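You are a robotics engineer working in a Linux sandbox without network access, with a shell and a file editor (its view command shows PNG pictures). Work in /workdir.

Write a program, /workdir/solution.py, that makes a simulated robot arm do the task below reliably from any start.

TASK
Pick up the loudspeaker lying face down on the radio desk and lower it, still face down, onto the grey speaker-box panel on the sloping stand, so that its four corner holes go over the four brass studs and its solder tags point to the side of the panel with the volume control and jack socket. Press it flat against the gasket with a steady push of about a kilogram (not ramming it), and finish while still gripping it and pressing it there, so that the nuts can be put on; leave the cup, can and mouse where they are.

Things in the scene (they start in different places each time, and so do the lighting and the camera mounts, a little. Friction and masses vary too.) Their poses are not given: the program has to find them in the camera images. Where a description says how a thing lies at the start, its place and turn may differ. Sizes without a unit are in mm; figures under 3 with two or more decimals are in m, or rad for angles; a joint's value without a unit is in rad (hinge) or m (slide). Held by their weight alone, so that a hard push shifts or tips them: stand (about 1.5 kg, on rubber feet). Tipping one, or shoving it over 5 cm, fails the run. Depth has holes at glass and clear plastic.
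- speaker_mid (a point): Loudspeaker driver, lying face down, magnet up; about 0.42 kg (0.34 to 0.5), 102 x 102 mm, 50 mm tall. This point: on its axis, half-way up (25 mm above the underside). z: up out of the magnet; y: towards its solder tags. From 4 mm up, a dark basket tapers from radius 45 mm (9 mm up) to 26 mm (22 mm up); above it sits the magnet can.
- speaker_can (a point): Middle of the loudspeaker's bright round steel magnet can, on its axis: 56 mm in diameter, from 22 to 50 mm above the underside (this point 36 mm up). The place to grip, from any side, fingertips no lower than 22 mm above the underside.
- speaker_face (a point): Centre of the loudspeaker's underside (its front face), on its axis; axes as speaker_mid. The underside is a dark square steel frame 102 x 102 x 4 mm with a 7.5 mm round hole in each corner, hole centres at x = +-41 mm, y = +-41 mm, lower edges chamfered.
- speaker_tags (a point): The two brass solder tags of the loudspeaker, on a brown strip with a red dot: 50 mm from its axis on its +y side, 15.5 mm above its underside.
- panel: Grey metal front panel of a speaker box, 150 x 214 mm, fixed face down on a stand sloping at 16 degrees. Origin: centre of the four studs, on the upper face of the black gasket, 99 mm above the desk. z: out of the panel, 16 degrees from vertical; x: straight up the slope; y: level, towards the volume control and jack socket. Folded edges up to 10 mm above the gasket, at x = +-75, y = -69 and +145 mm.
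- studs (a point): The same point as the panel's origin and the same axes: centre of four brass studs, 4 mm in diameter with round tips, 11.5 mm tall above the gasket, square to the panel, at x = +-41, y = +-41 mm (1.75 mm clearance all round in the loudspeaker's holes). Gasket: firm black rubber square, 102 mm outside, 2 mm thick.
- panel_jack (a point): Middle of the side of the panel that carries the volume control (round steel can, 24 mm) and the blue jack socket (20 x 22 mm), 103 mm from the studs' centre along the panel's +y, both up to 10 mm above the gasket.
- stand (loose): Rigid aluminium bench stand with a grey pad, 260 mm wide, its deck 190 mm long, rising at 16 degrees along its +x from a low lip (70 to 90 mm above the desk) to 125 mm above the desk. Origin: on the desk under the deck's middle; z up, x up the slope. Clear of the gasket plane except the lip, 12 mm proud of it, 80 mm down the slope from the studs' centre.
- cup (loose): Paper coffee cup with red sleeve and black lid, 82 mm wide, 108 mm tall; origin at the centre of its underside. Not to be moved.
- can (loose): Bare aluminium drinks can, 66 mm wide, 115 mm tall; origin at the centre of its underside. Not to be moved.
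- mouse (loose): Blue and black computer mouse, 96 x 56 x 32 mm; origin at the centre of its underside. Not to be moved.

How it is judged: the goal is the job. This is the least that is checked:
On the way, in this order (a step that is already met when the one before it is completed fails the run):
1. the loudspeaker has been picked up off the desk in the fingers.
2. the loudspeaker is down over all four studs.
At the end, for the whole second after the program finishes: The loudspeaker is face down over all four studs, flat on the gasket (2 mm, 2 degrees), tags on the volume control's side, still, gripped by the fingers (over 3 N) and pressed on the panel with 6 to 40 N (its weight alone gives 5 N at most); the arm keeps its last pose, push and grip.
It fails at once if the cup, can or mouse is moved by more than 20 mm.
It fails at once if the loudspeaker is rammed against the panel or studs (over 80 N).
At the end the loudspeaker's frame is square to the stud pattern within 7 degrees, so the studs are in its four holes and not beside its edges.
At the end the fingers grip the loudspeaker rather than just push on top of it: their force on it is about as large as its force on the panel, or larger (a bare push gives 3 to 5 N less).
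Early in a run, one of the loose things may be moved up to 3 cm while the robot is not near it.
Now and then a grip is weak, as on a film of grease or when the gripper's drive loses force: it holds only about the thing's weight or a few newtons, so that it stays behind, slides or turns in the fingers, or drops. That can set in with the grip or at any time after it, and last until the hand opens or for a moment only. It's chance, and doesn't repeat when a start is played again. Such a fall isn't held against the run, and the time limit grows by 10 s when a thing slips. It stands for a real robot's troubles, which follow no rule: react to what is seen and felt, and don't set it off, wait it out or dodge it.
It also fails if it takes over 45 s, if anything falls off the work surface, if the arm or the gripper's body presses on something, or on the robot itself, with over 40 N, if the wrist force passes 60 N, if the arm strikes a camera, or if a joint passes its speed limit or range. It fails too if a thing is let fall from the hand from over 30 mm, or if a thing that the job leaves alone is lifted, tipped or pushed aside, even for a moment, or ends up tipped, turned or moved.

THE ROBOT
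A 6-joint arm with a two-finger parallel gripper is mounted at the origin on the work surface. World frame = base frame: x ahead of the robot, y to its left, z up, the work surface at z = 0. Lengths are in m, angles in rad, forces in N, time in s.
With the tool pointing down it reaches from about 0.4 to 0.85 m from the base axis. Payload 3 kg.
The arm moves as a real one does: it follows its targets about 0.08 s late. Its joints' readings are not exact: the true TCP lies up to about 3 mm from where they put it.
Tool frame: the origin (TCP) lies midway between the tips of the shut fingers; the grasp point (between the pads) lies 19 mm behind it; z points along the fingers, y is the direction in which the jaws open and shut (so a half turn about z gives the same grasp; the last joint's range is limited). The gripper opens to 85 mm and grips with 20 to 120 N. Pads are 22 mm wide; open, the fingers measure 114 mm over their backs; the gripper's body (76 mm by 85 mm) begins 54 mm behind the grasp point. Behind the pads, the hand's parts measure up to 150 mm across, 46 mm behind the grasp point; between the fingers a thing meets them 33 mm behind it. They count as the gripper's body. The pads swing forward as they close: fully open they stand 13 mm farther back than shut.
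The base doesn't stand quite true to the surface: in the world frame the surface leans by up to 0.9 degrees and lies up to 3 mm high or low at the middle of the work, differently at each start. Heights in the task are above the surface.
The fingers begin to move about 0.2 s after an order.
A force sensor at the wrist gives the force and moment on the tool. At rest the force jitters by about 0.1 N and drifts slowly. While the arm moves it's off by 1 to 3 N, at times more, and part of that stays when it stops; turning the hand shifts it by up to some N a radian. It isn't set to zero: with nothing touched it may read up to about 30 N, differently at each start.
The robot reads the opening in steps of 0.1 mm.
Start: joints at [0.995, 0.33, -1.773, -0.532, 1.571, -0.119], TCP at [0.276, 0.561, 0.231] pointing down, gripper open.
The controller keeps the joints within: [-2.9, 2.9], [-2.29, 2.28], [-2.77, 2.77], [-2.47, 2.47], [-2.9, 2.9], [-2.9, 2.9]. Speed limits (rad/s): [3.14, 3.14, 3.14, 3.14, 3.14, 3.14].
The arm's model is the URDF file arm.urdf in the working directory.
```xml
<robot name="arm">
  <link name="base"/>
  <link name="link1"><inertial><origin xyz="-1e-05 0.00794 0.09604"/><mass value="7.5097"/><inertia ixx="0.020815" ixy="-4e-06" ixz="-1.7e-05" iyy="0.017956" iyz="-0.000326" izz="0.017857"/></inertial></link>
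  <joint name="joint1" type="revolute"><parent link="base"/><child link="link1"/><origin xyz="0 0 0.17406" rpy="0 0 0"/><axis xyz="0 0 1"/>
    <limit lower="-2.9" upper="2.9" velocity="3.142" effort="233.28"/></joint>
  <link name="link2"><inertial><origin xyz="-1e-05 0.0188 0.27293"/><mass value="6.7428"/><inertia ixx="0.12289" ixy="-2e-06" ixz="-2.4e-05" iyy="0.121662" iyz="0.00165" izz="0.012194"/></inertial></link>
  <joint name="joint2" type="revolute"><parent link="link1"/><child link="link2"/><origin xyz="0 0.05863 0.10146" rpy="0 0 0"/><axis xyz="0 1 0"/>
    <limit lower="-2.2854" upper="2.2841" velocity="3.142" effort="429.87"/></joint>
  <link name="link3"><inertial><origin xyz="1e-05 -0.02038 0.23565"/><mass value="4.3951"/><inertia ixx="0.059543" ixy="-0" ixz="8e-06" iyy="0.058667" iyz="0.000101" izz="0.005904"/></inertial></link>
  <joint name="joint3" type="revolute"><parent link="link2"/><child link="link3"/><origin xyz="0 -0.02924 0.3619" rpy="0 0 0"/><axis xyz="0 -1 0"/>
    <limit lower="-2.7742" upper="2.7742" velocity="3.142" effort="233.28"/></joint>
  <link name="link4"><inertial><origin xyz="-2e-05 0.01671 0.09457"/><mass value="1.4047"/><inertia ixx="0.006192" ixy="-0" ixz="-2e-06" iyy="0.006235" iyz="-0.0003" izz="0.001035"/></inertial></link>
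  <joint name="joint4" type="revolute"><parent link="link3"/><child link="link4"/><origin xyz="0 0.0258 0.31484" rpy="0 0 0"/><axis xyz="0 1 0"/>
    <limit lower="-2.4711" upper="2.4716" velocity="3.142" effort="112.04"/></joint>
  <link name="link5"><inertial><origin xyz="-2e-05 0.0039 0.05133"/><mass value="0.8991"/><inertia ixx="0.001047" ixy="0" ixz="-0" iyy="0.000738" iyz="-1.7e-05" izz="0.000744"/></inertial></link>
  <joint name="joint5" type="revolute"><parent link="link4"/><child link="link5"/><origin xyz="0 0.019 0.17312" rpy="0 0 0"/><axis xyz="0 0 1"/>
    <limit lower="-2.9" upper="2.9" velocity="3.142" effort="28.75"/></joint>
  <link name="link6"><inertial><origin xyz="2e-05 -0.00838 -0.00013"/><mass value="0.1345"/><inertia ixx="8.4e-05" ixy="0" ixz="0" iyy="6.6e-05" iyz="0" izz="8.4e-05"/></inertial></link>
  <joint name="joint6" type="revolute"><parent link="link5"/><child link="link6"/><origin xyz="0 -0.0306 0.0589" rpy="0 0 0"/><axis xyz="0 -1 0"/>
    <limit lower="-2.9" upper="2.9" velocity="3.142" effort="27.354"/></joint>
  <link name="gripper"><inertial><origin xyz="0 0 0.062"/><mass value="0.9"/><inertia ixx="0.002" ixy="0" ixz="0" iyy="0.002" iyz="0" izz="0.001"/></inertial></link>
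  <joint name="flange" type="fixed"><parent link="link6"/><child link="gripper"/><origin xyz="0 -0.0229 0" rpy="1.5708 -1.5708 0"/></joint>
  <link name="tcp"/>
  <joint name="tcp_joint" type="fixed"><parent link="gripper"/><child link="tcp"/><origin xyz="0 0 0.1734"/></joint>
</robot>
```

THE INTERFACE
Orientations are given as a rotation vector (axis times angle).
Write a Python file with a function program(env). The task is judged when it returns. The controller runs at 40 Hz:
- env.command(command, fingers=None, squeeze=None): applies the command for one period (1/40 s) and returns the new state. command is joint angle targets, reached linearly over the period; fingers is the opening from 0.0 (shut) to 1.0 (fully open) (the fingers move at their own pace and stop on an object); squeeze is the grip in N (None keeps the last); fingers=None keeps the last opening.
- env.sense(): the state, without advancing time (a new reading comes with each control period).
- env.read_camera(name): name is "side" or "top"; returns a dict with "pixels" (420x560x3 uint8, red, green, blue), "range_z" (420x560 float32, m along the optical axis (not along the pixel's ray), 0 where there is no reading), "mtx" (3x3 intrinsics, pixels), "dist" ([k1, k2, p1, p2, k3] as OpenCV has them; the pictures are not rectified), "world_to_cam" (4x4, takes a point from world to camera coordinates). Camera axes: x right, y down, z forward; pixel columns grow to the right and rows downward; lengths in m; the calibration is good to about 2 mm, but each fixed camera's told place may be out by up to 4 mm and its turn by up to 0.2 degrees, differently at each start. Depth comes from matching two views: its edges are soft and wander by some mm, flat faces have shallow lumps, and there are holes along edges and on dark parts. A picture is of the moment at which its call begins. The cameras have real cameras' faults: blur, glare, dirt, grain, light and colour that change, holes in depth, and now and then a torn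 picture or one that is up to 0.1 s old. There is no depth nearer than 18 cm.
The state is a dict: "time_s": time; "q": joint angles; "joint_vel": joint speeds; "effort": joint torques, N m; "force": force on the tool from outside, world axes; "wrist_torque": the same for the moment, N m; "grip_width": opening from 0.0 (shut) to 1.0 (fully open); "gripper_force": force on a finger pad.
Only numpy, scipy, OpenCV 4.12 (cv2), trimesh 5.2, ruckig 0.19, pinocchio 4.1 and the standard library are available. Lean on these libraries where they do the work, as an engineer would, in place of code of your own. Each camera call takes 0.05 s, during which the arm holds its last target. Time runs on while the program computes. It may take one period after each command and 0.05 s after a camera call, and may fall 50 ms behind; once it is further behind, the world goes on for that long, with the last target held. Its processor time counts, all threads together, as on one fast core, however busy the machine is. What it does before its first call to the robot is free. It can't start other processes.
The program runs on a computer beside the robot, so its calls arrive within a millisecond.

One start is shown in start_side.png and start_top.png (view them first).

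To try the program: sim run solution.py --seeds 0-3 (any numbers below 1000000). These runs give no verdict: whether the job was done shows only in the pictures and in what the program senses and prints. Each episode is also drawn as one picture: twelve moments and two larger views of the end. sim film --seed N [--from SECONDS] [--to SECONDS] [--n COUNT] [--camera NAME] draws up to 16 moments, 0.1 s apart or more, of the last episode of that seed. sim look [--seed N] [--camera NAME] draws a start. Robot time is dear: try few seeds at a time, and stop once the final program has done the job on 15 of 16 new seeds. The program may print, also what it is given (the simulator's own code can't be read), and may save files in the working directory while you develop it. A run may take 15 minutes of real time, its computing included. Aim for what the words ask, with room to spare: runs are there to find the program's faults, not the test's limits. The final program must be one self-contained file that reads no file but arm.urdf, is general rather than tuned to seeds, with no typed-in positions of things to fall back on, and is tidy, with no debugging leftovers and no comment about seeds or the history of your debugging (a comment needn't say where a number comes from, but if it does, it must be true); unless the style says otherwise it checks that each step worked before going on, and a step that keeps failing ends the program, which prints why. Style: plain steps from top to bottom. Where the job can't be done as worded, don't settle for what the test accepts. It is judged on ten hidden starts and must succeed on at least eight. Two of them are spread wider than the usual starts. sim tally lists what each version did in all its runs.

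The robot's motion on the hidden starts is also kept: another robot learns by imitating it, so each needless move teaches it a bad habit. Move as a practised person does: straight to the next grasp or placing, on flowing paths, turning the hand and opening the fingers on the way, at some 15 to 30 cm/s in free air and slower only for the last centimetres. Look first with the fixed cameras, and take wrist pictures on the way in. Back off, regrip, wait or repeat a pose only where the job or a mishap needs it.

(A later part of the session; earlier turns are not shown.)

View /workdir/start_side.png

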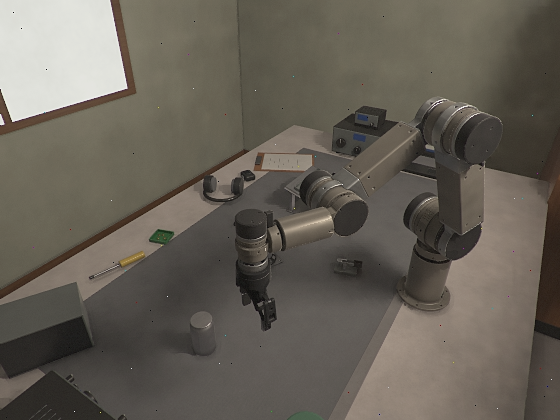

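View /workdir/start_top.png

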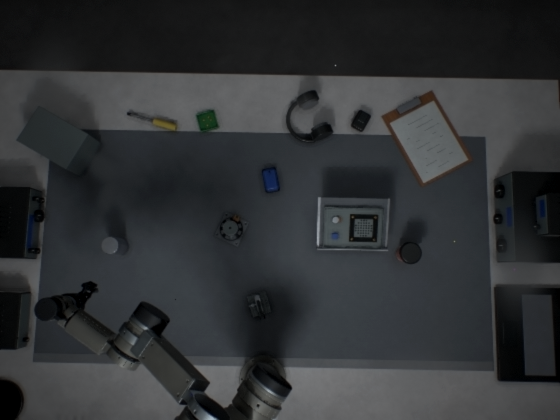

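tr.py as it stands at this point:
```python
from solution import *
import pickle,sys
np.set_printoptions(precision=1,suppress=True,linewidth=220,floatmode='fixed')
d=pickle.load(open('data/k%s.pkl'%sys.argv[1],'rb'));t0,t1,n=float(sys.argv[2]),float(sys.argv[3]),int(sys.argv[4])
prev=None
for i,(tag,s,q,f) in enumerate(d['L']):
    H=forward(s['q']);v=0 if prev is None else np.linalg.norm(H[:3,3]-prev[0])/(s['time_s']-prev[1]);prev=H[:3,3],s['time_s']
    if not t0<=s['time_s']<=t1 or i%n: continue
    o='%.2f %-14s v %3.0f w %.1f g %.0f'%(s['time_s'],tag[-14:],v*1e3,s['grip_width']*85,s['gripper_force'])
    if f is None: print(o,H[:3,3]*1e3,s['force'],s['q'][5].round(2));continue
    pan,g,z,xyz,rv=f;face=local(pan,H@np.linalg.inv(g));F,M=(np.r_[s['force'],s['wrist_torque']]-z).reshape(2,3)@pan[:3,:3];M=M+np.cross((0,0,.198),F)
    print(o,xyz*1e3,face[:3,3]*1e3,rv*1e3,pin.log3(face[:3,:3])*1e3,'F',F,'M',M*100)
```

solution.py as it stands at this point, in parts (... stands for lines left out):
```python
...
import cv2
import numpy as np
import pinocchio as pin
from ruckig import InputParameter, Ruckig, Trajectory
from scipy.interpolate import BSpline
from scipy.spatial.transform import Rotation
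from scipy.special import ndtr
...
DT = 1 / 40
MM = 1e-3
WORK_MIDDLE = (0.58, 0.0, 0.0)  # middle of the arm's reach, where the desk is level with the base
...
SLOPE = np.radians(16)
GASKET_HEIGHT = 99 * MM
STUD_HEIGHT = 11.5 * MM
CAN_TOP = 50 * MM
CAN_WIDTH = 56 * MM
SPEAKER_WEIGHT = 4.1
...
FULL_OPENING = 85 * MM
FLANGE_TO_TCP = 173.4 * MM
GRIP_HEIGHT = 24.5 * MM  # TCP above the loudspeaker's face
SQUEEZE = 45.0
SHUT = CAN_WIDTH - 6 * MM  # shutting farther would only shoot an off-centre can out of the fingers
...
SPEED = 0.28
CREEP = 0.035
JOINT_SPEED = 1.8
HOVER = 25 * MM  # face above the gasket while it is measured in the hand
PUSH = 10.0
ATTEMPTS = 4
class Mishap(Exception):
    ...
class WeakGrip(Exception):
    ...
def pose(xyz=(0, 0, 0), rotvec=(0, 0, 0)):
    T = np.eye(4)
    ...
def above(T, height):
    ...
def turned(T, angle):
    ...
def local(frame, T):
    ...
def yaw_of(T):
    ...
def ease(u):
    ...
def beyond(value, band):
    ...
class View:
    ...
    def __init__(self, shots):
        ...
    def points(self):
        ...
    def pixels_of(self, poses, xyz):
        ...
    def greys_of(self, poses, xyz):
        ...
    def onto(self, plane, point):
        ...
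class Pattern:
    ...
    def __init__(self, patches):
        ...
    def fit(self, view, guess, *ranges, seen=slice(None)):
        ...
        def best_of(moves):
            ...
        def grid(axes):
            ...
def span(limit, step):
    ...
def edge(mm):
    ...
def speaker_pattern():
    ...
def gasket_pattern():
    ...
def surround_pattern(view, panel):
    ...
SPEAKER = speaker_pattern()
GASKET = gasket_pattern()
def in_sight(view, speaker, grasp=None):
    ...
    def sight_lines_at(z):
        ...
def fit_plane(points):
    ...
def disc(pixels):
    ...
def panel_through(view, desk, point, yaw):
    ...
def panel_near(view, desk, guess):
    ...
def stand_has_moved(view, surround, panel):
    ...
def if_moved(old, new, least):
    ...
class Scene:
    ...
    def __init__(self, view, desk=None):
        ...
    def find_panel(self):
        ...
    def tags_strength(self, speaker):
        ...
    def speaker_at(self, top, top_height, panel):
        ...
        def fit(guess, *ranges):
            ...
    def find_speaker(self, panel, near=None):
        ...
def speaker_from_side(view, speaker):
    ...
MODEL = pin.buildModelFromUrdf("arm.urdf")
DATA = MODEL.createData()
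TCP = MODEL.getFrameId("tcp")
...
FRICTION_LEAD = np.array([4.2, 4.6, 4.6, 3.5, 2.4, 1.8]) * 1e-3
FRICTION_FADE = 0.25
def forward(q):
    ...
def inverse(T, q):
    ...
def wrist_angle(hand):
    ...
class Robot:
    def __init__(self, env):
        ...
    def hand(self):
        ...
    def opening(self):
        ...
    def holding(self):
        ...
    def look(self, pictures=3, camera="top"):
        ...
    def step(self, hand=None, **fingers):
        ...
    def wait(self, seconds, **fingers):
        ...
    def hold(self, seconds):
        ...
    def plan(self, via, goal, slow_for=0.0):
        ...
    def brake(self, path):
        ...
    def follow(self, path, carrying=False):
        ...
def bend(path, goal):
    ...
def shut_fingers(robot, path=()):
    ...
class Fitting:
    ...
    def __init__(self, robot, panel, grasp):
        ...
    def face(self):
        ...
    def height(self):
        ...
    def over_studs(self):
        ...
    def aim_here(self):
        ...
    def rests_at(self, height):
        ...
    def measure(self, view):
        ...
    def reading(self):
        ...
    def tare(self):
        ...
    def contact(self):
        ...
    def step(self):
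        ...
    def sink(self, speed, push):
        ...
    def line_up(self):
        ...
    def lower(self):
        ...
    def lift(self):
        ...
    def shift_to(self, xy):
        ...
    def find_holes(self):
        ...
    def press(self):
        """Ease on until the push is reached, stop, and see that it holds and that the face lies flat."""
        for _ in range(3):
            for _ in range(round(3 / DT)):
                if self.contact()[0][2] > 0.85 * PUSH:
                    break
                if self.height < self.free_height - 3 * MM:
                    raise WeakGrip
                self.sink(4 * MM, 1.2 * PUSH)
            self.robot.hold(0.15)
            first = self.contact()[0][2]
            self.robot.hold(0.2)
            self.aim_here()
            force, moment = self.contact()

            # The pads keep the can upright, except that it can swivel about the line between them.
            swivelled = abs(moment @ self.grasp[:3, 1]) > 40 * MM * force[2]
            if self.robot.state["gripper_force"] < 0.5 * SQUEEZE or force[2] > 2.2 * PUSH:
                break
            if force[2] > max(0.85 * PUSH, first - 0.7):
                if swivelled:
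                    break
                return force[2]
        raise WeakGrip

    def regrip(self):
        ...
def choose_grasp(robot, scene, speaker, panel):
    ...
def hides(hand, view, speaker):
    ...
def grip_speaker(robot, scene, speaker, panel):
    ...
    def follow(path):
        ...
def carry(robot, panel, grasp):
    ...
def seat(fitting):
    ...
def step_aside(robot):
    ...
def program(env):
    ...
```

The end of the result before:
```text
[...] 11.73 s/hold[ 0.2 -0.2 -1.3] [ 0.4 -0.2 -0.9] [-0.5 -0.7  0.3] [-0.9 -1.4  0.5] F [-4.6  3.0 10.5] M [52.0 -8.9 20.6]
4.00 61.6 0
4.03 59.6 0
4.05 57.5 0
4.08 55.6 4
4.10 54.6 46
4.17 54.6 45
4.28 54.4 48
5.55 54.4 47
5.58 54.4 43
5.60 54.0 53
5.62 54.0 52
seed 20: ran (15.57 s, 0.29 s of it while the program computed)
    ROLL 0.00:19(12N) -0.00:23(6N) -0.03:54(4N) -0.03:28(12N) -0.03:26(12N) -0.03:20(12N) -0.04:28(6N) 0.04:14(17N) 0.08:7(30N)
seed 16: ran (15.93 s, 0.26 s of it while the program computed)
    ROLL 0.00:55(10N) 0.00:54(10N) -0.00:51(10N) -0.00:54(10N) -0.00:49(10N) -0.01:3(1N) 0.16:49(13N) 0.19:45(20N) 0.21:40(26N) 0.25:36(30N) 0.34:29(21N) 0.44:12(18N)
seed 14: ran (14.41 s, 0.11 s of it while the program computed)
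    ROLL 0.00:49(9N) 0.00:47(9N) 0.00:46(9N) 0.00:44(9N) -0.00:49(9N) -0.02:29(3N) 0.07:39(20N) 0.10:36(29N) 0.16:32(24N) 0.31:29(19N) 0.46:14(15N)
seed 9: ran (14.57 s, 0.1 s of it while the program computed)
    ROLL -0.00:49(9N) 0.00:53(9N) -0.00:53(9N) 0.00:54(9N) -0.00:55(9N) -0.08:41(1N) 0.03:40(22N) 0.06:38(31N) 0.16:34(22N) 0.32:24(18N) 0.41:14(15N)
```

```bash
cd /workdir; sed -i 's/if self.contact()\[0\]\[2\] > 0.85 \* PUSH:/if self.contact()[0][2] > 0.92 * PUSH:/' solution.py
cat > inj.sh <<'E'
# usage: inj.sh seeds kind value
(cat solution.py devtail.py; cat <<EOF
def _inject(E):
    kind,val='$2',$3
    if kind=='drop':
        c0=Robot.step;st={'n':0}
        def step(s,hand=None,**k):
            f=_sys._getframe(2).f_code.co_name
            if f=='carry' and st['n']==0:
                p=_sys._getframe(2).f_locals['panel']
                if np.linalg.norm((s.hand-above(p,.1))[:2,3])<val and s.hand[2,3]>.15: st['n']=1;k['fingers']=.75;print('  INJECT drop',E.t)
            return c0(s,hand,**k)
        Robot.step=step
    if kind=='bias':
        m0=Fitting.measure;st={'n':0}
        def m(s,v):
            m0(s,v);st['n']+=1
            if st['n']<=val[2]: s.grasp=pose((val[0]*MM,val[1]*MM,0))@s.grasp;s.aim_here()
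        Fitting.measure=m
EOF
) > dbg.py; sim run dbg.py --seeds $1 | grep -v -E 'drawn|printed:|  0.00 |Done| side ' | sed 's/(forces smoothed.*limit)//'
E
sh inj.sh 21-22 drop 0.3; sh inj.sh 23-24 drop 0.12;  sh inj.sh 25-26 drop 0.04; sh inj.sh 27 bias '(3,2,1)'; sh inj.sh 28 bias '(-4,4,1)'; sh inj.sh 29 bias '(4,-4,2)'
```

```text
seed 21: ran (19.77 s, 0.22 s of it while the program computed)
  peaks : {'wrist_N': 14.03, 'joint_speed': 0.46}
      3.38 speaker_at [ 637.6 -181.9    0.1] yaw -169.6 0.83 tilt 0.7
      5.88 panel [689.5 109.2  97.3] yaw -11.8 0.98
      INJECT drop 6.725
    Mishap: the loudspeaker slipped out of the fingers.
      8.70 panel [689.4 109.3  97.3] yaw -11.8 0.98
      8.70 speaker_at [ 636.8 -110.2   -0.2] yaw -146.9 0.89 tilt 0.7
      9.54 speaker_at [ 636.9 -110.3   -0.2] yaw -146.9 0.87 tilt 0.7
      11.82 panel [689.5 109.2  97.3] yaw -11.9 0.98
      14.62 measure [-0.2  0.3 25.2] yaw -0.1 -> [ 7.9  5.4 25.2] yaw -0.3 0.91
      16.97 lower None [-0.1  0.4  1.3] yaw 0.0 tilt [ 0. -0.] F [-1.9 -0.6  3.7] cop [24.2 33.4] w 54.4 g 49
      17.42 press 11.671834234577968 [0.2 0.2 1.2] yaw 0.0 tilt [ 0. -0.] F [-2.2  0.1 11.7] cop [ 3.7 26.8] w 54.4 g 49
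      after: Fz [11.7 11.7 11.7 11.6 11.7 11.7 11.6 11.7 11.6 11.6]  [0.2 0.2 1.2] yaw 0.0 tilt [ 0. -0.] F [-2.3  0.1 11.6] cop [ 3.8 28.5] w 54.4 g 49
      key 10719
seed 22: ran (12.37 s, 0.32 s of it while the program computed)
  peaks : {'wrist_N': 15.18, 'joint_speed': 0.41}
      2.06 speaker_at [674.9 188.4  -1.2] yaw 155.3 0.85 tilt 0.4
      4.21 panel [ 600.1 -188.9   99.5] yaw 4.3 0.99
      INJECT drop 5.5083
    Mishap: the loudspeaker slipped out of the fingers.
      7.46 panel [ 600.  -188.9   99.5] yaw 4.3 0.99
    Mishap: no loudspeaker is to be seen lying face down.
      9.15 panel [ 600.  -189.    99.5] yaw 4.3 0.99
    Mishap: no loudspeaker is to be seen lying face down.
      10.82 panel [ 599.9 -188.9   99.5] yaw 4.2 0.99
    Mishap: no loudspeaker is to be seen lying face down.
    Giving up after 4 attempts.
      key 7287
2 run
seed 23: ran (19.49 s, 0.42 s of it while the program computed)
  peaks : {'wrist_N': 18.08, 'joint_speed': 0.5}
      2.70 speaker_at [ 639.1 -120.3    1.4] yaw 88.9 0.90 tilt 0.6
      4.92 panel [575.1 105.1  98.1] yaw -11.3 0.98
      INJECT drop 6.6
    Mishap: the loudspeaker slipped out of the fingers.
      8.47 panel None 0.52
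      8.47 speaker_at [552.9  77.   97.7] yaw -19.7 0.87 tilt 15.1
      9.39 speaker_at [553.   76.9  98.3] yaw -20.0 0.87 tilt 15.7
      11.44 panel None 0.55
      12.82 measure [ 0.5 -0.5 25.2] yaw -0.1 -> [-0.3 -3.5 25.2] yaw -1.2 0.88
      16.07 lower None [ 0.1  0.2 -3.1] yaw -0.1 tilt [ 0. -0.] F [ 0.9 -1.   3.2] cop [-34.8 -24.6] w 54.7 g 49
      17.14 press 13.635542842413193 [ 0.4  0.3 -3.4] yaw -0.1 tilt [ 0.  -0.1] F [-2.  -1.7 13.6] cop [-12.9 -39.7] w 54.7 g 50
      after: Fz [13.7 13.6 13.6 13.6 13.6 13.7 13.7 13.7 13.7 13.6]  [ 0.4  0.2 -3.3] yaw -0.1 tilt [ 0.  -0.1] F [-2.  -1.7 13.6] cop [-12.4 -40.4] w 54.7 g 50
      key 22899
seed 24: ran (21.7 s, 0.47 s of it while the program computed)
  peaks : {'wrist_N': 18.38, 'joint_speed': 0.56}
      2.32 speaker_at [640.4 104.7   1.9] yaw -83.5 0.80 tilt 0.9
      4.74 panel [ 536.7 -141.4   96.7] yaw 0.1 0.99
      INJECT drop 6.3917
    Mishap: the loudspeaker slipped out of the fingers.
      8.24 panel None 0.53
      8.24 speaker_at [ 516.6 -113.    96.1] yaw 0.2 0.92 tilt 8.3
      9.12 speaker_at [ 516.8 -113.1   96.6] yaw 0.2 0.91 tilt 8.5
      11.22 panel None 0.64
    Mishap: the loudspeaker met something on its way.
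      13.55 panel [ 536.9 -141.5   96.7] yaw 0.0 0.98
      15.18 measure [-0.3 -0.7 25.3] yaw -0.0 -> [-3.5  4.2 25.3] yaw 0.4 0.88
      18.30 lower None [-1.9 -0.  -1.9] yaw 0.1 tilt [-0. -0.] F [-0.3  1.1  5.1] cop [-3.8 42.5] w 54.4 g 50
      19.35 press 12.583468504441079 [-1.7 -0.1 -2. ] yaw 0.1 tilt [-0.1 -0.1] F [-3.4  2.4 12.6] cop [ 1.5 44.3] w 54.4 g 51
      after: Fz [12.8 12.6 12.6 12.6 12.6 12.6 12.6 12.7 12.6 12.7]  [-1.7 -0.1 -2. ] yaw 0.1 tilt [-0.1 -0.1] F [-3.4  2.2 12.7] cop [ 2.8 46.2] w 54.4 g 51
      key 3384
2 run
seed 25: ran (22.63 s, 0.58 s of it while the program computed)
  peaks : {'wrist_N': 25.97, 'joint_speed': 0.62}
      2.98 speaker_at [ 463.2 -273.5    2.7] yaw -0.1 0.81 tilt 0.8
      5.23 panel [468.7 205.7  99.7] yaw -3.6 0.98
      INJECT drop 7.6583
    Mishap: the loudspeaker slipped out of the fingers.
      9.63 panel None 0.53
      9.63 speaker_at [451.1 201.8  97.8] yaw -3.4 0.92 tilt 6.2
      10.50 speaker_at [451.  201.3 101.8] yaw -3.5 0.89 tilt 5.1
      12.63 panel None 0.53
      13.66 measure [ 0.1 -5.7 77.5] yaw -0.6 -> [-0.6 -8.1 77.6] yaw 0.3 0.89
      17.21 lower None [0.8 0.1 0.6] yaw 0.4 tilt [ 0. -0.] F [ 2.2 -0.6  3.4] cop [-72.4  68.3] w 54.4 g 50
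      18.46 press raised; score 0.89
    The can slides in the fingers; taking hold afresh.
      19.91 regrip None [1.9 0.2 0. ] yaw 0.4 tilt [ 0.  -0.1] F [-5.4 -6.7 34.7] cop [0.4 0.7] w 54.6 g 42
      19.93 lower None [ 1.9  0.2 -0. ] yaw 0.4 tilt [ 0.  -0.1] F [-5.4 -6.8 33.3] cop [0.1 1.4] w 54.6 g 42
      20.28 press 20.4565402229211 [1.9 0.2 0.1] yaw 0.4 tilt [ 0.  -0.1] F [-7.3 -6.4 20.5] cop [-0.5 -0.5] w 54.4 g 44
      after: Fz [20.5 20.5 20.5 20.5 20.5 20.6 20.6 20.5 20.5 20.5]  [1.9 0.2 0.1] yaw 0.4 tilt [ 0.  -0.1] F [-7.3 -6.7 20.5] cop [-1.   2.1] w 54.4 g 44
      key 1297
seed 26: ran (20.51 s, 0.63 s of it while the program computed)
  peaks : {'wrist_N': 16.94, 'joint_speed': 0.52}
      3.08 speaker_at [ 522.7 -170.5    0.9] yaw -136.8 0.82 tilt 0.3
      5.53 panel [574.1 122.1  98.6] yaw 5.9 0.98
      INJECT drop 7.8083
    Mishap: the loudspeaker slipped out of the fingers.
      9.86 panel None 0.48
      9.86 speaker_at [557.3 118.6  97.3] yaw 6.2 0.91 tilt 6.7
      9.86 speaker_at [461.1 874.   49.5] yaw 140.1 0.43 tilt 7.2
      10.86 speaker_at [557.1 118.5  97.8] yaw 6.3 0.90 tilt 6.0
      12.98 panel None 0.51
      14.33 measure [-0.2 -1.3 24.9] yaw -0.1 -> [-0.7 -2.3 24.9] yaw 0.0 0.84
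      17.73 lower None [ 0.2 -0.1 -3.8] yaw -0.0 tilt [-0. -0.] F [ 0.6 -0.1  3.6] cop [-11.1  16. ] w 54.4 g 49
      18.16 press 13.320771252065128 [ 0.4 -0.1 -4. ] yaw -0.0 tilt [-0.  -0.1] F [-4.9 -0.4 13.3] cop [-0.2  5.4] w 54.4 g 50
      after: Fz [13.4 13.2 13.3 13.3 13.3 13.3 13.3 13.3 13.4 13.4]  [ 0.4 -0.1 -4. ] yaw -0.0 tilt [-0.  -0.1] F [-5.  -0.3 13.4] cop [1.7 4.5] w 54.4 g 50
      key 9541
2 run
seed 27: ran (15.45 s, 0.12 s of it while the program computed)
  peaks : {'wrist_N': 17.39, 'joint_speed': 0.34}
      2.00 speaker_at [599.9 150.9   1.1] yaw 96.7 0.82 tilt 0.7
      4.38 panel [ 499.7 -141.6   97.3] yaw -4.9 0.98
      7.15 measure [ 1.1  0.  25.6] yaw 0.1 -> [ 0.6 -5.6 25.6] yaw -0.3 0.86
      9.12 lower None [ 0.4 -0.2 11.7] yaw 0.0 tilt [-0.  -0.1] F [ 0.5 -1.6 11.7] cop [-9.4 45.6] w 54.6 g 49
    Stopped short of the gasket; feeling for the holes.
      9.12 measure [ 0.4 -0.2 11.5] yaw 0.0 -> [ 3.6  1.6 11.5] yaw -0.2 0.90
      9.60 lift None [ 4.6  1.6 14.9] yaw -0.2 tilt [-0.1 -0.2] F [ 0.  -0.6 -0.4] cop [ -9.5 102.5] w 54.6 g 48
      10.20 shift_to True [-1.3 -1.1 16.1] yaw 0.0 tilt [-0.1  0. ] F [ 0.6 -0.4  0.2] cop [-59.3  77.8] w 54.6 g 48
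      10.60 shift_to True [-0.1 -1.  15.7] yaw 0.0 tilt [-0.1 -0. ] F [-0.  -0.6 -0.5] cop [ 17.9 101.4] w 54.6 g 48
      12.15 lower None [0.1 0.  0.9] yaw -0.0 tilt [ 0. -0.] F [0.4 0.9 3.2] cop [-35.   96.2] w 54.6 g 49
      13.10 press 8.631632012754286 [ 0.5 -0.1  0.8] yaw 0.0 tilt [-0.  -0.1] F [-4.2  1.5  8.6] cop [-7.4 69.3] w 54.6 g 49
      after: Fz [8.4 8.5 8.5 8.6 8.5 8.5 8.5 8.6 8.5 8.5]  [ 0.5 -0.1  0.8] yaw 0.0 tilt [-0.  -0.1] F [-4.2  1.5  8.5] cop [-8.3 69.3] w 54.6 g 49
      key 5075
1 run
seed 28: ran (19.62 s, 0.1 s of it while the program computed)
  peaks : {'wrist_N': 18.01, 'joint_speed': 0.32}
      3.25 speaker_at [ 548.5 -268.2   -0.8] yaw -127.6 0.88 tilt 0.4
      5.53 panel [494.  163.8  98.7] yaw -13.2 0.98
      8.70 measure [ 0.3 -0.9 25. ] yaw -0.0 -> [-4.   0.4 25. ] yaw -0.3 0.91
      10.80 lower None [ 0.4  0.5 10.3] yaw 0.0 tilt [ 0.  -0.1] F [ 1.   0.2 11.6] cop [9.5 0.5] w 54.6 g 49
    Stopped short of the gasket; feeling for the holes.
      10.80 measure [ 0.4  0.5 11.5] yaw 0.0 -> [-3.2  4.4 11.5] yaw 0.2 0.91
      11.28 lift None [-2.1  4.5 14.9] yaw 0.1 tilt [ 0.1 -0.2] F [ 0.   0.1 -0.4] cop [-30.1 -27. ] w 54.6 g 48
      11.97 shift_to True [-0.2 -0.3 15.4] yaw -0.0 tilt [-0.  0.] F [-0.1  0.3 -0.2] cop [ 32.8 -87. ] w 54.6 g 48
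      12.28 shift_to True [-0.1 -0.3 15.4] yaw -0.0 tilt [-0.  0.] F [-0.3  0.3 -0.2] cop [ 55.  -76.1] w 54.6 g 48
      13.85 lower None [-0.  -0.1  0.7] yaw -0.0 tilt [-0. -0.] F [-2.  -1.   4.1] cop [34.1 31.6] w 54.6 g 49
      15.43 press raised; score 0.91
    The can slides in the fingers; taking hold afresh.
      16.90 regrip None [0.7 0.1 0. ] yaw -0.0 tilt [ 0. -0.] F [-4.4 -0.7 16.4] cop [-3.5  7. ] w 54.6 g 45
      16.93 lower None [0.8 0.1 0.1] yaw -0.0 tilt [ 0. -0.] F [-5.4 -0.8 13.4] cop [-4.1  9.5] w 54.6 g 45
      17.27 press 13.560391613172674 [0.7 0.1 0. ] yaw -0.0 tilt [ 0. -0.] F [-5.4 -0.8 13.6] cop [-5.3 10.8] w 54.6 g 45
      after: Fz [13.5 13.6 13.4 13.5 13.5 13.5 13.8 13.5 13.6 13.6]  [0.8 0.1 0.1] yaw -0.0 tilt [ 0. -0.] F [-5.4 -0.9 13.6] cop [-4.8 10.9] w 54.6 g 45
      key 15826
1 run
seed 29: ran (25.66 s, 0.11 s of it while the program computed)
  peaks : {'wrist_N': 17.91, 'joint_speed': 0.35}
      3.11 speaker_at [ 630.5 -213.5    3.2] yaw -111.6 0.82 tilt 0.9
      5.56 panel [495.6 142.7  96.9] yaw -6.6 0.98
      8.51 measure [ 0.4  0.3 25.4] yaw -0.1 -> [ 3.7 -1.1 25.4] yaw -0.2 0.96
      10.56 lower None [ 0.2  0.3 10.9] yaw -0.0 tilt [ 0.  -0.1] F [-0.  -0.8 15.5] cop [9.6 1. ] w 54.4 g 50
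    Stopped short of the gasket; feeling for the holes.
      10.56 measure [ 0.2  0.3 11.5] yaw -0.0 -> [ 4.2 -3.3 11.5] yaw 0.2 0.95
      11.11 lift None [-0.6  0.1 14.6] yaw 0.3 tilt [-0.   0.1] F [ 0.2 -0.2  0.1] cop [-41.5  49.8] w 54.4 g 48
      11.73 shift_to True [-1.6 -4.7 15.8] yaw -0.0 tilt [-0.  0.] F [-0.  -0.2  0.1] cop [-8.8 63.9] w 54.4 g 48
      12.33 shift_to True [ 0.1  0.2 16.1] yaw 0.0 tilt [ 0.1 -0. ] F [-0.2 -0.1 -0.3] cop [14.6 23.4] w 54.4 g 48
      13.46 lower None [ 0.2  0.5 11.7] yaw 0.0 tilt [ 0.  -0.1] F [ 0.4 -0.4 10.4] cop [7.9 6.3] w 54.4 g 49
      13.76 lift None [ 1.5  0.3 14.9] yaw -0.0 tilt [ 0.  -0.2] F [-0.  -0.4  0.1] cop [10.2 59. ] w 54.4 g 48
      14.33 shift_to True [ 4.8 -0.  15.6] yaw -0.1 tilt [-0.1 -0. ] F [-0.2 -0.5  0. ] cop [32.7 96.8] w 54.4 g 48
      15.43 lower None [ 4.5  0.2 11.6] yaw 0.0 tilt [ 0. -0.] F [ 0.1  0.8 14.7] cop [12.5  7.2] w 54.4 g 50
      15.81 lift None [ 4.6 -0.1 14.8] yaw 0.0 tilt [-0.  0.] F [ 0.1 -0.5  0.2] cop [-11.5 118.7] w 54.4 g 48
      16.38 shift_to True [ 2.5  4.  16.3] yaw 0.0 tilt [ 0. -0.] F [-0.2 -0.1  0.1] cop [36.2 14.9] w 54.4 g 48
      17.48 lower None [ 2.4  4.3 11.7] yaw 0.0 tilt [ 0.  -0.1] F [-0.7 -0.5 10.8] cop [7.6 3.1] w 54.4 g 49
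      17.83 lift None [ 3.4  3.9 14.9] yaw -0.0 tilt [-0.  -0.1] F [-0.1 -0.5 -0. ] cop [ 26.3 101. ] w 54.4 g 48
      18.41 shift_to True [-2.   3.9 16.4] yaw 0.0 tilt [-0. -0.] F [-0.4 -0.4 -0.3] cop [68.  82.9] w 54.4 g 48
      20.01 lower None [-2.3  4.1  0.9] yaw 0.0 tilt [ 0. -0.] F [-1.8 -0.9  3.7] cop [33.5 48.8] w 54.4 g 49
      21.51 press raised; score 0.95
    The can slides in the fingers; taking hold afresh.
      22.93 regrip None [-1.6  4.2  0. ] yaw 0.0 tilt [ 0. -0.] F [-6.7 -2.8 16.6] cop [-2.8  0.4] w 54.4 g 45
      22.96 lower None [-1.6  4.3  0.1] yaw 0.0 tilt [ 0.  -0.1] F [-4.6 -1.5 11.6] cop [-12.6   1.8] w 54.4 g 46
      23.31 press 11.816787231810977 [-1.6  4.2  0.1] yaw 0.0 tilt [ 0. -0.] F [-4.8 -1.7 11.8] cop [-11.3   2.8] w 54.4 g 46
      after: Fz [11.8 11.7 11.8 11.9 11.7 11.7 11.7 11.8 11.8 11.7]  [-1.6  4.2  0. ] yaw 0.0 tilt [ 0. -0.] F [-4.8 -1.6 11.7] cop [-10.9   2.3] w 54.4 g 46
      key 12502
1 run
```

```bash
cd /workdir; python tr.py 15826 13.7 15.5 2 | cut -c1-6,15-20,40-;python tr.py 12502 19.9 21.6 3 | cut -c1-6,15-20,40-; python tr.py 1297 12.6 13.7 2 | cut -c1-100; python tr.py 3384 11.2 12.1 2 | cut -c1-100; python - <<'E'
import pickle,cv2,numpy as np
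d=pickle.load(open('data/k7287.pkl','rb'));P=[p for t,p in d['P'] if p['mtx'][0,0]>450]
cv2.imwrite('pics/t.png',np.hstack([cv2.resize(I[100:330,130:430,::-1],None,fx=2.5,fy=2.5,interpolation=2) for I in (P[5]['pixels'],d['side']['pixels'])]))
E
```

View /workdir/pics/t.png

```text
13.72 r/sink[-0.0  0.0  0.9] [ 0.1 -0.0  1.3] [-0.0  0.0  0.0] [-0.0 -0.3 -0.0] F [ 0.2 -0.1  0.0] M [0.2 2.1 0.1]
13.78 r/sink[-0.0  0.0  0.6] [ 0.0 -0.1  1.0] [-0.0  0.0  0.0] [-0.2 -0.0 -0.1] F [-0.0  0.2  0.3] M [-3.1  0.4  1.2]
13.82 r/sink[-0.0  0.0  0.4] [-0.0 -0.1  0.8] [-0.0  0.0  0.0] [-0.1 -0.1 -0.1] F [-1.2 -0.6  2.8] M [ 9.8 -3.8  3.9]
13.88 s/sink[-0.0  0.0  0.2] [-0.0 -0.1  0.6] [-0.0  0.0  0.0] [-0.0 -0.3 -0.1] F [-3.4 -1.9  6.5] M [ 18.4 -17.7   3.4]
13.93 s/hold[-0.0  0.0  0.2] [-0.0 -0.0  0.5] [-0.0  0.0  0.0] [ 0.1 -0.5 -0.2] F [-6.1 -4.3 11.5] M [ 23.0 -18.6   2.8]
13.97 s/hold[-0.0  0.0  0.2] [ 0.0 -0.0  0.6] [-0.0  0.0  0.0] [ 0.2 -0.7 -0.2] F [-3.7 -1.8  7.7] M [ 12.1 -14.4   0.3]
14.03 s/hold[-0.0  0.0  0.2] [ 0.1 -0.0  0.6] [-0.0  0.0  0.0] [ 0.2 -0.8 -0.2] F [-3.7 -1.8  7.6] M [ 12.5 -16.6   1.3]
14.07 s/hold[-0.0  0.0  0.2] [ 0.0 -0.0  0.6] [-0.0  0.0  0.0] [ 0.2 -0.7 -0.1] F [-3.7 -1.9  7.6] M [ 12.3 -16.3  -0.1]
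14.12 s/hold[-0.0  0.0  0.2] [ 0.0 -0.0  0.6] [-0.0  0.0  0.0] [ 0.2 -0.7 -0.2] F [-3.8 -1.7  7.6] M [  8.8 -16.6   1.4]
14.18 s/hold[-0.0  0.0  0.2] [ 0.1 -0.0  0.6] [-0.0  0.0  0.0] [ 0.2 -0.8 -0.2] F [-3.6 -1.8  7.5] M [ 11.3 -12.5   2.3]
14.22 s/hold[-0.0  0.0  0.2] [ 0.1 -0.0  0.6] [-0.0  0.0  0.0] [ 0.2 -0.8 -0.3] F [-3.7 -1.8  7.5] M [ 10.8 -15.2  -0.3]
14.28 s/sink[ 0.0 -0.0  0.5] [ 0.0 -0.0  0.6] [ 0.2 -0.7 -0.2] [ 0.2 -0.8 -0.1] F [-3.7 -1.8  7.7] M [  9.5 -14.5   1.8]
14.32 s/sink[ 0.0 -0.0  0.4] [ 0.1 -0.0  0.6] [ 0.2 -0.7 -0.2] [ 0.2 -0.8 -0.2] F [-3.6 -1.8  7.5] M [ 10.1 -14.3   1.3]
14.38 s/sink[ 0.0 -0.0  0.4] [ 0.1 -0.0  0.6] [ 0.2 -0.7 -0.2] [ 0.2 -0.8 -0.2] F [-3.7 -1.8  7.6] M [ 11.1 -15.3   1.3]
14.43 s/sink[ 0.0 -0.0  0.3] [ 0.1 -0.0  0.6] [ 0.2 -0.7 -0.2] [ 0.2 -0.9 -0.2] F [-2.8 -1.3  4.7] M [ 11.8 -17.2  -0.1]
14.47 s/sink[ 0.0 -0.0  0.2] [0.2 0.0 0.6] [ 0.2 -0.7 -0.2] [ 0.5 -1.4 -0.3] F [-4.7 -2.7  9.0] M [ 10.0 -14.0   1.8]
14.53 s/hold[ 0.0 -0.0  0.1] [0.2 0.0 0.5] [ 0.2 -0.7 -0.2] [ 0.5 -1.5 -0.3] F [-5.4 -3.7 15.5] M [  9.5 -20.0   2.7]
14.57 s/hold[ 0.0 -0.0  0.1] [0.2 0.0 0.5] [ 0.2 -0.7 -0.2] [ 0.5 -1.5 -0.3] F [-5.3 -3.7 15.4] M [  8.0 -18.6   1.4]
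14.62 s/hold[ 0.0 -0.0  0.1] [0.2 0.0 0.5] [ 0.2 -0.7 -0.2] [ 0.5 -1.6 -0.3] F [-5.3 -3.6 15.0] M [  7.5 -19.1   1.2]
14.68 s/hold[ 0.0 -0.0  0.1] [0.3 0.1 0.6] [ 0.2 -0.7 -0.2] [ 0.7 -1.8 -0.4] F [-3.2 -1.3  6.0] M [  3.4 -16.5  -2.3]
14.72 s/hold[ 0.0 -0.0  0.1] [0.3 0.1 0.6] [ 0.2 -0.7 -0.2] [ 0.7 -1.8 -0.4] F [-3.1 -1.2  5.9] M [  4.6 -13.6  -1.4]
14.78 s/hold[ 0.0 -0.0  0.1] [0.3 0.1 0.6] [ 0.2 -0.7 -0.2] [ 0.7 -1.8 -0.4] F [-3.1 -1.1  6.0] M [  2.0 -13.2   1.1]
14.82 s/hold[ 0.0 -0.0  0.1] [0.3 0.1 0.6] [ 0.2 -0.7 -0.2] [ 0.7 -1.8 -0.3] F [-3.1 -1.2  5.9] M [  3.8 -15.0  -1.7]
14.88 s/sink[0.2 0.0 0.5] [0.3 0.1 0.6] [ 0.6 -1.8 -0.3] [ 0.7 -1.8 -0.4] F [-3.2 -1.4  5.9] M [  6.5 -17.1  -2.1]
14.93 s/sink[0.2 0.0 0.4] [0.3 0.1 0.6] [ 0.6 -1.8 -0.3] [ 0.7 -1.8 -0.4] F [-3.1 -1.2  6.0] M [  3.9 -13.6  -1.7]
14.97 s/sink[0.2 0.0 0.3] [0.3 0.1 0.6] [ 0.6 -1.8 -0.3] [ 0.7 -1.9 -0.3] F [-3.1 -1.2  5.9] M [  2.5 -13.7  -1.2]
15.03 s/sink[0.2 0.0 0.2] [0.4 0.1 0.6] [ 0.6 -1.8 -0.3] [ 1.0 -2.4 -0.4] F [-3.2 -1.4  6.0] M [ -1.6 -12.3  -3.4]
15.07 s/sink[0.2 0.0 0.1] [0.4 0.1 0.5] [ 0.6 -1.8 -0.3] [ 1.0 -2.7 -0.4] F [-5.2 -3.3 13.2] M [  1.0 -17.1  -1.1]
15.12 s/hold[0.2 0.0 0.1] [0.4 0.1 0.5] [ 0.6 -1.8 -0.3] [ 1.0 -2.7 -0.4] F [-4.5 -3.4 16.3] M [  0.5 -14.9  -2.0]
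15.18 s/hold[0.2 0.0 0.1] [0.4 0.1 0.5] [ 0.6 -1.8 -0.3] [ 1.0 -2.6 -0.4] F [-4.5 -3.4 16.2] M [ -0.0 -14.5  -1.4]
15.22 s/hold[0.2 0.0 0.1] [0.5 0.2 0.6] [ 0.6 -1.8 -0.3] [ 1.2 -3.0 -0.5] F [-3.2 -1.4  7.1] M [-10.3  -8.3  -2.5]
15.28 s/hold[0.2 0.0 0.1] [0.5 0.2 0.6] [ 0.6 -1.8 -0.3] [ 1.2 -3.0 -0.5] F [-3.4 -1.5  7.2] M [ -7.1 -13.5  -2.5]
15.32 s/hold[0.2 0.0 0.1] [0.5 0.2 0.6] [ 0.6 -1.8 -0.3] [ 1.2 -3.0 -0.5] F [-3.4 -1.4  7.2] M [ -8.7 -13.2  -2.2]
15.38 s/hold[0.2 0.0 0.1] [0.5 0.2 0.6] [ 0.6 -1.8 -0.3] [ 1.2 -3.0 -0.5] F [-3.4 -1.5  7.2] M [ -7.9 -11.8  -2.1]
15.43 s/hold[0.2 0.0 0.1] [0.5 0.2 0.6] [ 0.6 -1.8 -0.3] [ 1.2 -3.0 -0.5] F [-3.4 -1.5  7.2] M [ -9.2 -11.7  -3.1]
15.47 p/wait[0.5 0.2 0.6] [0.5 0.2 0.6] [ 1.2 -3.0 -0.5] [ 1.2 -2.9 -0.5] F [-3.4 -1.4  7.2] M [-10.5  -8.7  -3.0]
19.93 r/sink[-2.3  3.9  0.8] [-2.3  4.1  1.2] [ 0.0 -0.0  0.0] [0.2 0.0 0.1] F [-0.2 -0.5  0.9] M [10.2 -3.3 -0.7]
20.01 r/sink[-2.3  3.9  0.5] [-2.3  4.1  0.9] [ 0.0 -0.0  0.0] [ 0.3 -0.2  0.0] F [-1.8 -0.9  3.7] M [ 19.0 -12.1  -3.5]
20.08 s/sink[-2.3  3.9  0.3] [-2.3  4.1  0.7] [ 0.0 -0.0  0.0] [ 0.4 -0.6 -0.0] F [-6.1 -2.6 11.1] M [ 17.2 -26.6  -0.7]
20.16 s/hold[-2.3  3.9  0.3] [-2.2  4.2  0.7] [ 0.0 -0.0  0.0] [ 0.5 -0.9  0.0] F [-5.1 -1.9  8.7] M [ 10.7 -26.6  -3.3]
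20.23 s/hold[-2.3  3.9  0.3] [-2.2  4.1  0.7] [ 0.0 -0.0  0.0] [ 0.4 -0.8 -0.0] F [-5.1 -1.9  8.2] M [ 10.9 -23.5  -2.9]
20.31 s/hold[-2.3  3.9  0.3] [-2.2  4.2  0.8] [ 0.0 -0.0  0.0] [ 0.5 -1.0 -0.0] F [-4.6 -1.6  6.4] M [ 14.2 -24.5  -4.9]
20.38 s/hold[-2.3  3.9  0.3] [-2.2  4.2  0.8] [ 0.0 -0.0  0.0] [ 0.6 -1.1 -0.0] F [-4.3 -1.3  5.7] M [  9.5 -19.3  -5.8]
20.46 s/sink[-2.2  4.1  0.7] [-2.2  4.1  0.7] [ 0.4 -0.8 -0.0] [ 0.5 -1.0 -0.1] F [-4.3 -1.4  5.7] M [  9.5 -18.5  -5.3]
20.53 s/sink[-2.2  4.1  0.5] [-2.2  4.1  0.8] [ 0.4 -0.8 -0.0] [ 0.5 -1.1 -0.1] F [-4.3 -1.4  5.8] M [  8.8 -20.7  -3.7]
20.61 s/hold[-2.2  4.1  0.4] [-2.1  4.2  0.7] [ 0.4 -0.8 -0.0] [ 0.6 -1.3 -0.0] F [-6.2 -2.3  8.5] M [ 11.6 -25.0  -4.3]
20.68 s/hold[-2.2  4.1  0.4] [-2.1  4.2  0.7] [ 0.4 -0.8 -0.0] [ 0.7 -1.6 -0.1] F [-4.9 -1.5  6.3] M [  4.5 -20.1  -5.9]
20.76 s/hold[-2.2  4.1  0.4] [-2.1  4.2  0.7] [ 0.4 -0.8 -0.0] [ 0.6 -1.6 -0.1] F [-5.1 -1.5  6.3] M [  3.4 -24.7  -5.5]
20.83 s/hold[-2.2  4.1  0.4] [-2.1  4.2  0.7] [ 0.4 -0.8 -0.0] [ 0.7 -1.5 -0.1] F [-5.0 -1.5  6.4] M [  5.5 -23.1  -5.6]
20.91 s/hold[-2.2  4.1  0.4] [-2.1  4.2  0.7] [ 0.4 -0.8 -0.0] [ 0.6 -1.6 -0.1] F [-5.0 -1.5  6.3] M [  6.0 -20.2  -5.3]
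20.98 s/sink[-2.1  4.2  0.6] [-2.1  4.2  0.7] [ 0.7 -1.6 -0.1] [ 0.7 -1.6 -0.1] F [-5.1 -1.6  6.3] M [  5.7 -22.1  -5.8]
21.06 s/sink[-2.1  4.2  0.5] [-2.1  4.2  0.8] [ 0.7 -1.6 -0.1] [ 0.7 -1.6 -0.1] F [-4.9 -1.6  6.5] M [  7.1 -20.0  -5.4]
21.13 s/sink[-2.1  4.2  0.4] [-2.0  4.2  0.7] [ 0.7 -1.6 -0.1] [ 0.8 -2.1 -0.1] F [-5.4 -2.1  7.9] M [  5.4 -22.8  -3.9]
21.21 s/hold[-2.1  4.2  0.3] [-2.0  4.2  0.6] [ 0.7 -1.6 -0.1] [ 0.8 -2.2 -0.2] F [-5.5 -2.6 13.8] M [  4.0 -28.6  -3.9]
21.28 s/hold[-2.1  4.2  0.3] [-2.0  4.2  0.6] [ 0.7 -1.6 -0.1] [ 0.8 -2.2 -0.1] F [-5.5 -2.8 13.7] M [  9.5 -28.3  -3.7]
21.36 s/hold[-2.1  4.2  0.3] [-1.9  4.2  0.7] [ 0.7 -1.6 -0.1] [ 0.9 -2.5 -0.2] F [-4.8 -1.9  6.0] M [  6.2 -18.3  -4.9]
21.43 s/hold[-2.1  4.2  0.3] [-1.9  4.2  0.7] [ 0.7 -1.6 -0.1] [ 1.0 -2.5 -0.2] F [-5.0 -2.0  6.1] M [  4.7 -20.0  -5.2]
21.51 s/hold[-2.1  4.2  0.3] [-1.9  4.2  0.7] [ 0.7 -1.6 -0.1] [ 0.9 -2.6 -0.2] F [-5.0 -1.9  6.1] M [  2.6 -21.8  -5.5]
21.58 p/wait[-2.0  4.2  0.6] [-1.9  4.3  0.7] [ 0.9 -2.2 -0.1] [ 1.0 -2.5 -0.2] F [-5.1 -1.9  6.2] M [  1.4 -22.4  -2.7]
12.61 r/shut_fingers v   6 w 55.6 g 2 [448.8 202.1 126.3] [-1.6 -9.2  4.2] 0.34
12.71 carry/follow   v   1 w 54.6 g 44 [448.9 201.9 126.4] [-7.7 -9.7 16.6] 0.34
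12.76 carry/follow   v   1 w 54.6 g 44 [448.9 201.9 126.4] [-7.4 -9.8 16.6] 0.34
12.81 carry/follow   v  12 w 54.4 g 47 [449.0 201.9 126.8] [ -1.4 -12.1   0.4] 0.34
12.86 carry/follow   v  21 w 54.4 g 48 [448.9 201.8 127.7] [  1.4 -13.7  -3.3] 0.34
12.91 carry/follow   v  48 w 54.4 g 48 [447.8 201.5 129.4] [  0.4 -13.9  -4.8] 0.34
12.96 carry/follow   v 100 w 54.4 g 48 [447.4 201.4 133.7] [  0.7 -13.7  -5.0] 0.34
13.01 carry/follow   v 147 w 54.4 g 48 [447.1 201.3 140.4] [  1.0 -14.0  -5.0] 0.34
13.06 carry/follow   v 195 w 54.4 g 48 [446.9 201.3 149.7] [  0.7 -13.3  -4.1] 0.34
13.11 carry/follow   v 243 w 54.4 g 48 [447.1 200.9 161.2] [ -0.2 -13.8  -5.6] 0.35
13.16 carry/follow   v 293 w 54.4 g 48 [448.4 200.7 175.3] [  3.5 -13.2  -2.0] 0.35
13.21 carry/follow   v 264 w 54.4 g 48 [447.5 200.7 188.7] [  2.6 -13.8  -1.1] 0.36
13.26 carry/follow   v 138 w 54.4 g 48 [444.0 202.6 196.5] [-2.8 -8.6  2.8] 0.37
13.31 carry/follow   v 103 w 54.4 g 48 [444.3 204.6 194.5] [ 0.7 -9.3 -3.5] 0.38
13.36 ry/follow/wait v  55 w 54.4 g 50 [444.8 203.6 194.7] [-1.2 -9.2 -3.5] 0.38
13.41 ry/follow/wait v  48 w 54.4 g 50 [443.2 201.2 195.4] [  0.7 -14.9  -3.2] 0.38
13.46 ry/follow/wait v  31 w 54.4 g 50 [442.5 201.6 196.5] [  0.1 -12.4  -2.8] 0.38
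13.51 ry/follow/wait v  16 w 54.4 g 50 [442.7 201.8 197.5] [  1.2 -13.7  -2.6] 0.37
13.56 ry/follow/wait v   8 w 54.4 g 50 [442.9 201.9 197.9] [  0.9 -13.3  -3.0] 0.37
13.61 ry/follow/wait v   5 w 54.4 g 50 [443.0 201.9 198.2] [  0.9 -13.4  -3.1] 0.37
13.66 wait           v   8 w 54.4 g 50 [443.2 202.0 198.5] [  1.0 -13.4  -3.0] 0.37
11.20 r/shut_fingers v   6 w 55.6 g 4 [ 513.6 -114.9  120.6] [-5.4 -3.0 12.8] -0.4
11.30 carry/follow   v   2 w 54.7 g 44 [ 513.7 -114.6  120.6] [-8.7 -3.9 21.3] -0.4
11.35 carry/follow   v   1 w 54.7 g 45 [ 513.7 -114.6  120.7] [-8.4 -3.9 21.2] -0.4
11.40 carry/follow   v   9 w 54.6 g 47 [ 513.7 -114.6  120.9] [-6.0 -3.7  8.6] -0.4
11.45 carry/follow   v  20 w 54.6 g 48 [ 513.7 -114.6  121.9] [-3.2 -3.8  2.6] -0.4
11.50 carry/follow   v  46 w 54.6 g 48 [ 512.6 -114.1  123.5] [-4.8 -3.1  0.8] -0.4
11.55 carry/follow   v  98 w 54.6 g 48 [ 512.1 -113.9  127.7] [-3.3 -4.3  1.4] -0.4
11.60 carry/follow   v 149 w 54.6 g 48 [ 511.8 -113.8  134.5] [-3.1 -3.7  2.0] -0.4
11.65 carry/follow   v 196 w 54.6 g 48 [ 511.5 -113.6  143.7] [-3.2 -4.3  1.8] -0.4
11.70 carry/follow   v 238 w 54.6 g 48 [ 511.5 -113.3  155.0] [-3.7 -3.6  1.3] -0.4
11.75 carry/follow   v 292 w 54.6 g 48 [ 512.7 -113.2  169.0] [-1.6 -4.1  3.1] -0.4
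11.80 carry/follow   v 265 w 54.6 g 48 [ 512.4 -113.8  182.6] [-2.0 -2.5  3.1] -0.4
11.85 carry/follow   v 226 w 54.6 g 48 [ 510.3 -117.9  193.5] [-2.6 -0.5  6.5] -0.41
11.90 carry/follow   v 193 w 54.6 g 48 [ 508.4 -126.5  197.9] [-6.8 -5.1 10.1] -0.43
11.95 ry/follow/wait v  72 w 54.4 g 49 [ 509.1 -132.3  195.9] [ -6.5 -11.4  -9.2] -0.44
12.00 ry/follow/wait v 134 w 54.4 g 50 [ 508.3 -127.2  196.8] [-3.4 -4.0  3.1] -0.44
12.05 ry/follow/wait v  54 w 54.4 g 49 [ 507.3 -123.4  196.9] [-3.8 -1.6  2.3] -0.43
12.10 ry/follow/wait v  21 w 54.4 g 49 [ 507.2 -123.5  197.9] [-3.4 -3.6  2.8] -0.43
```

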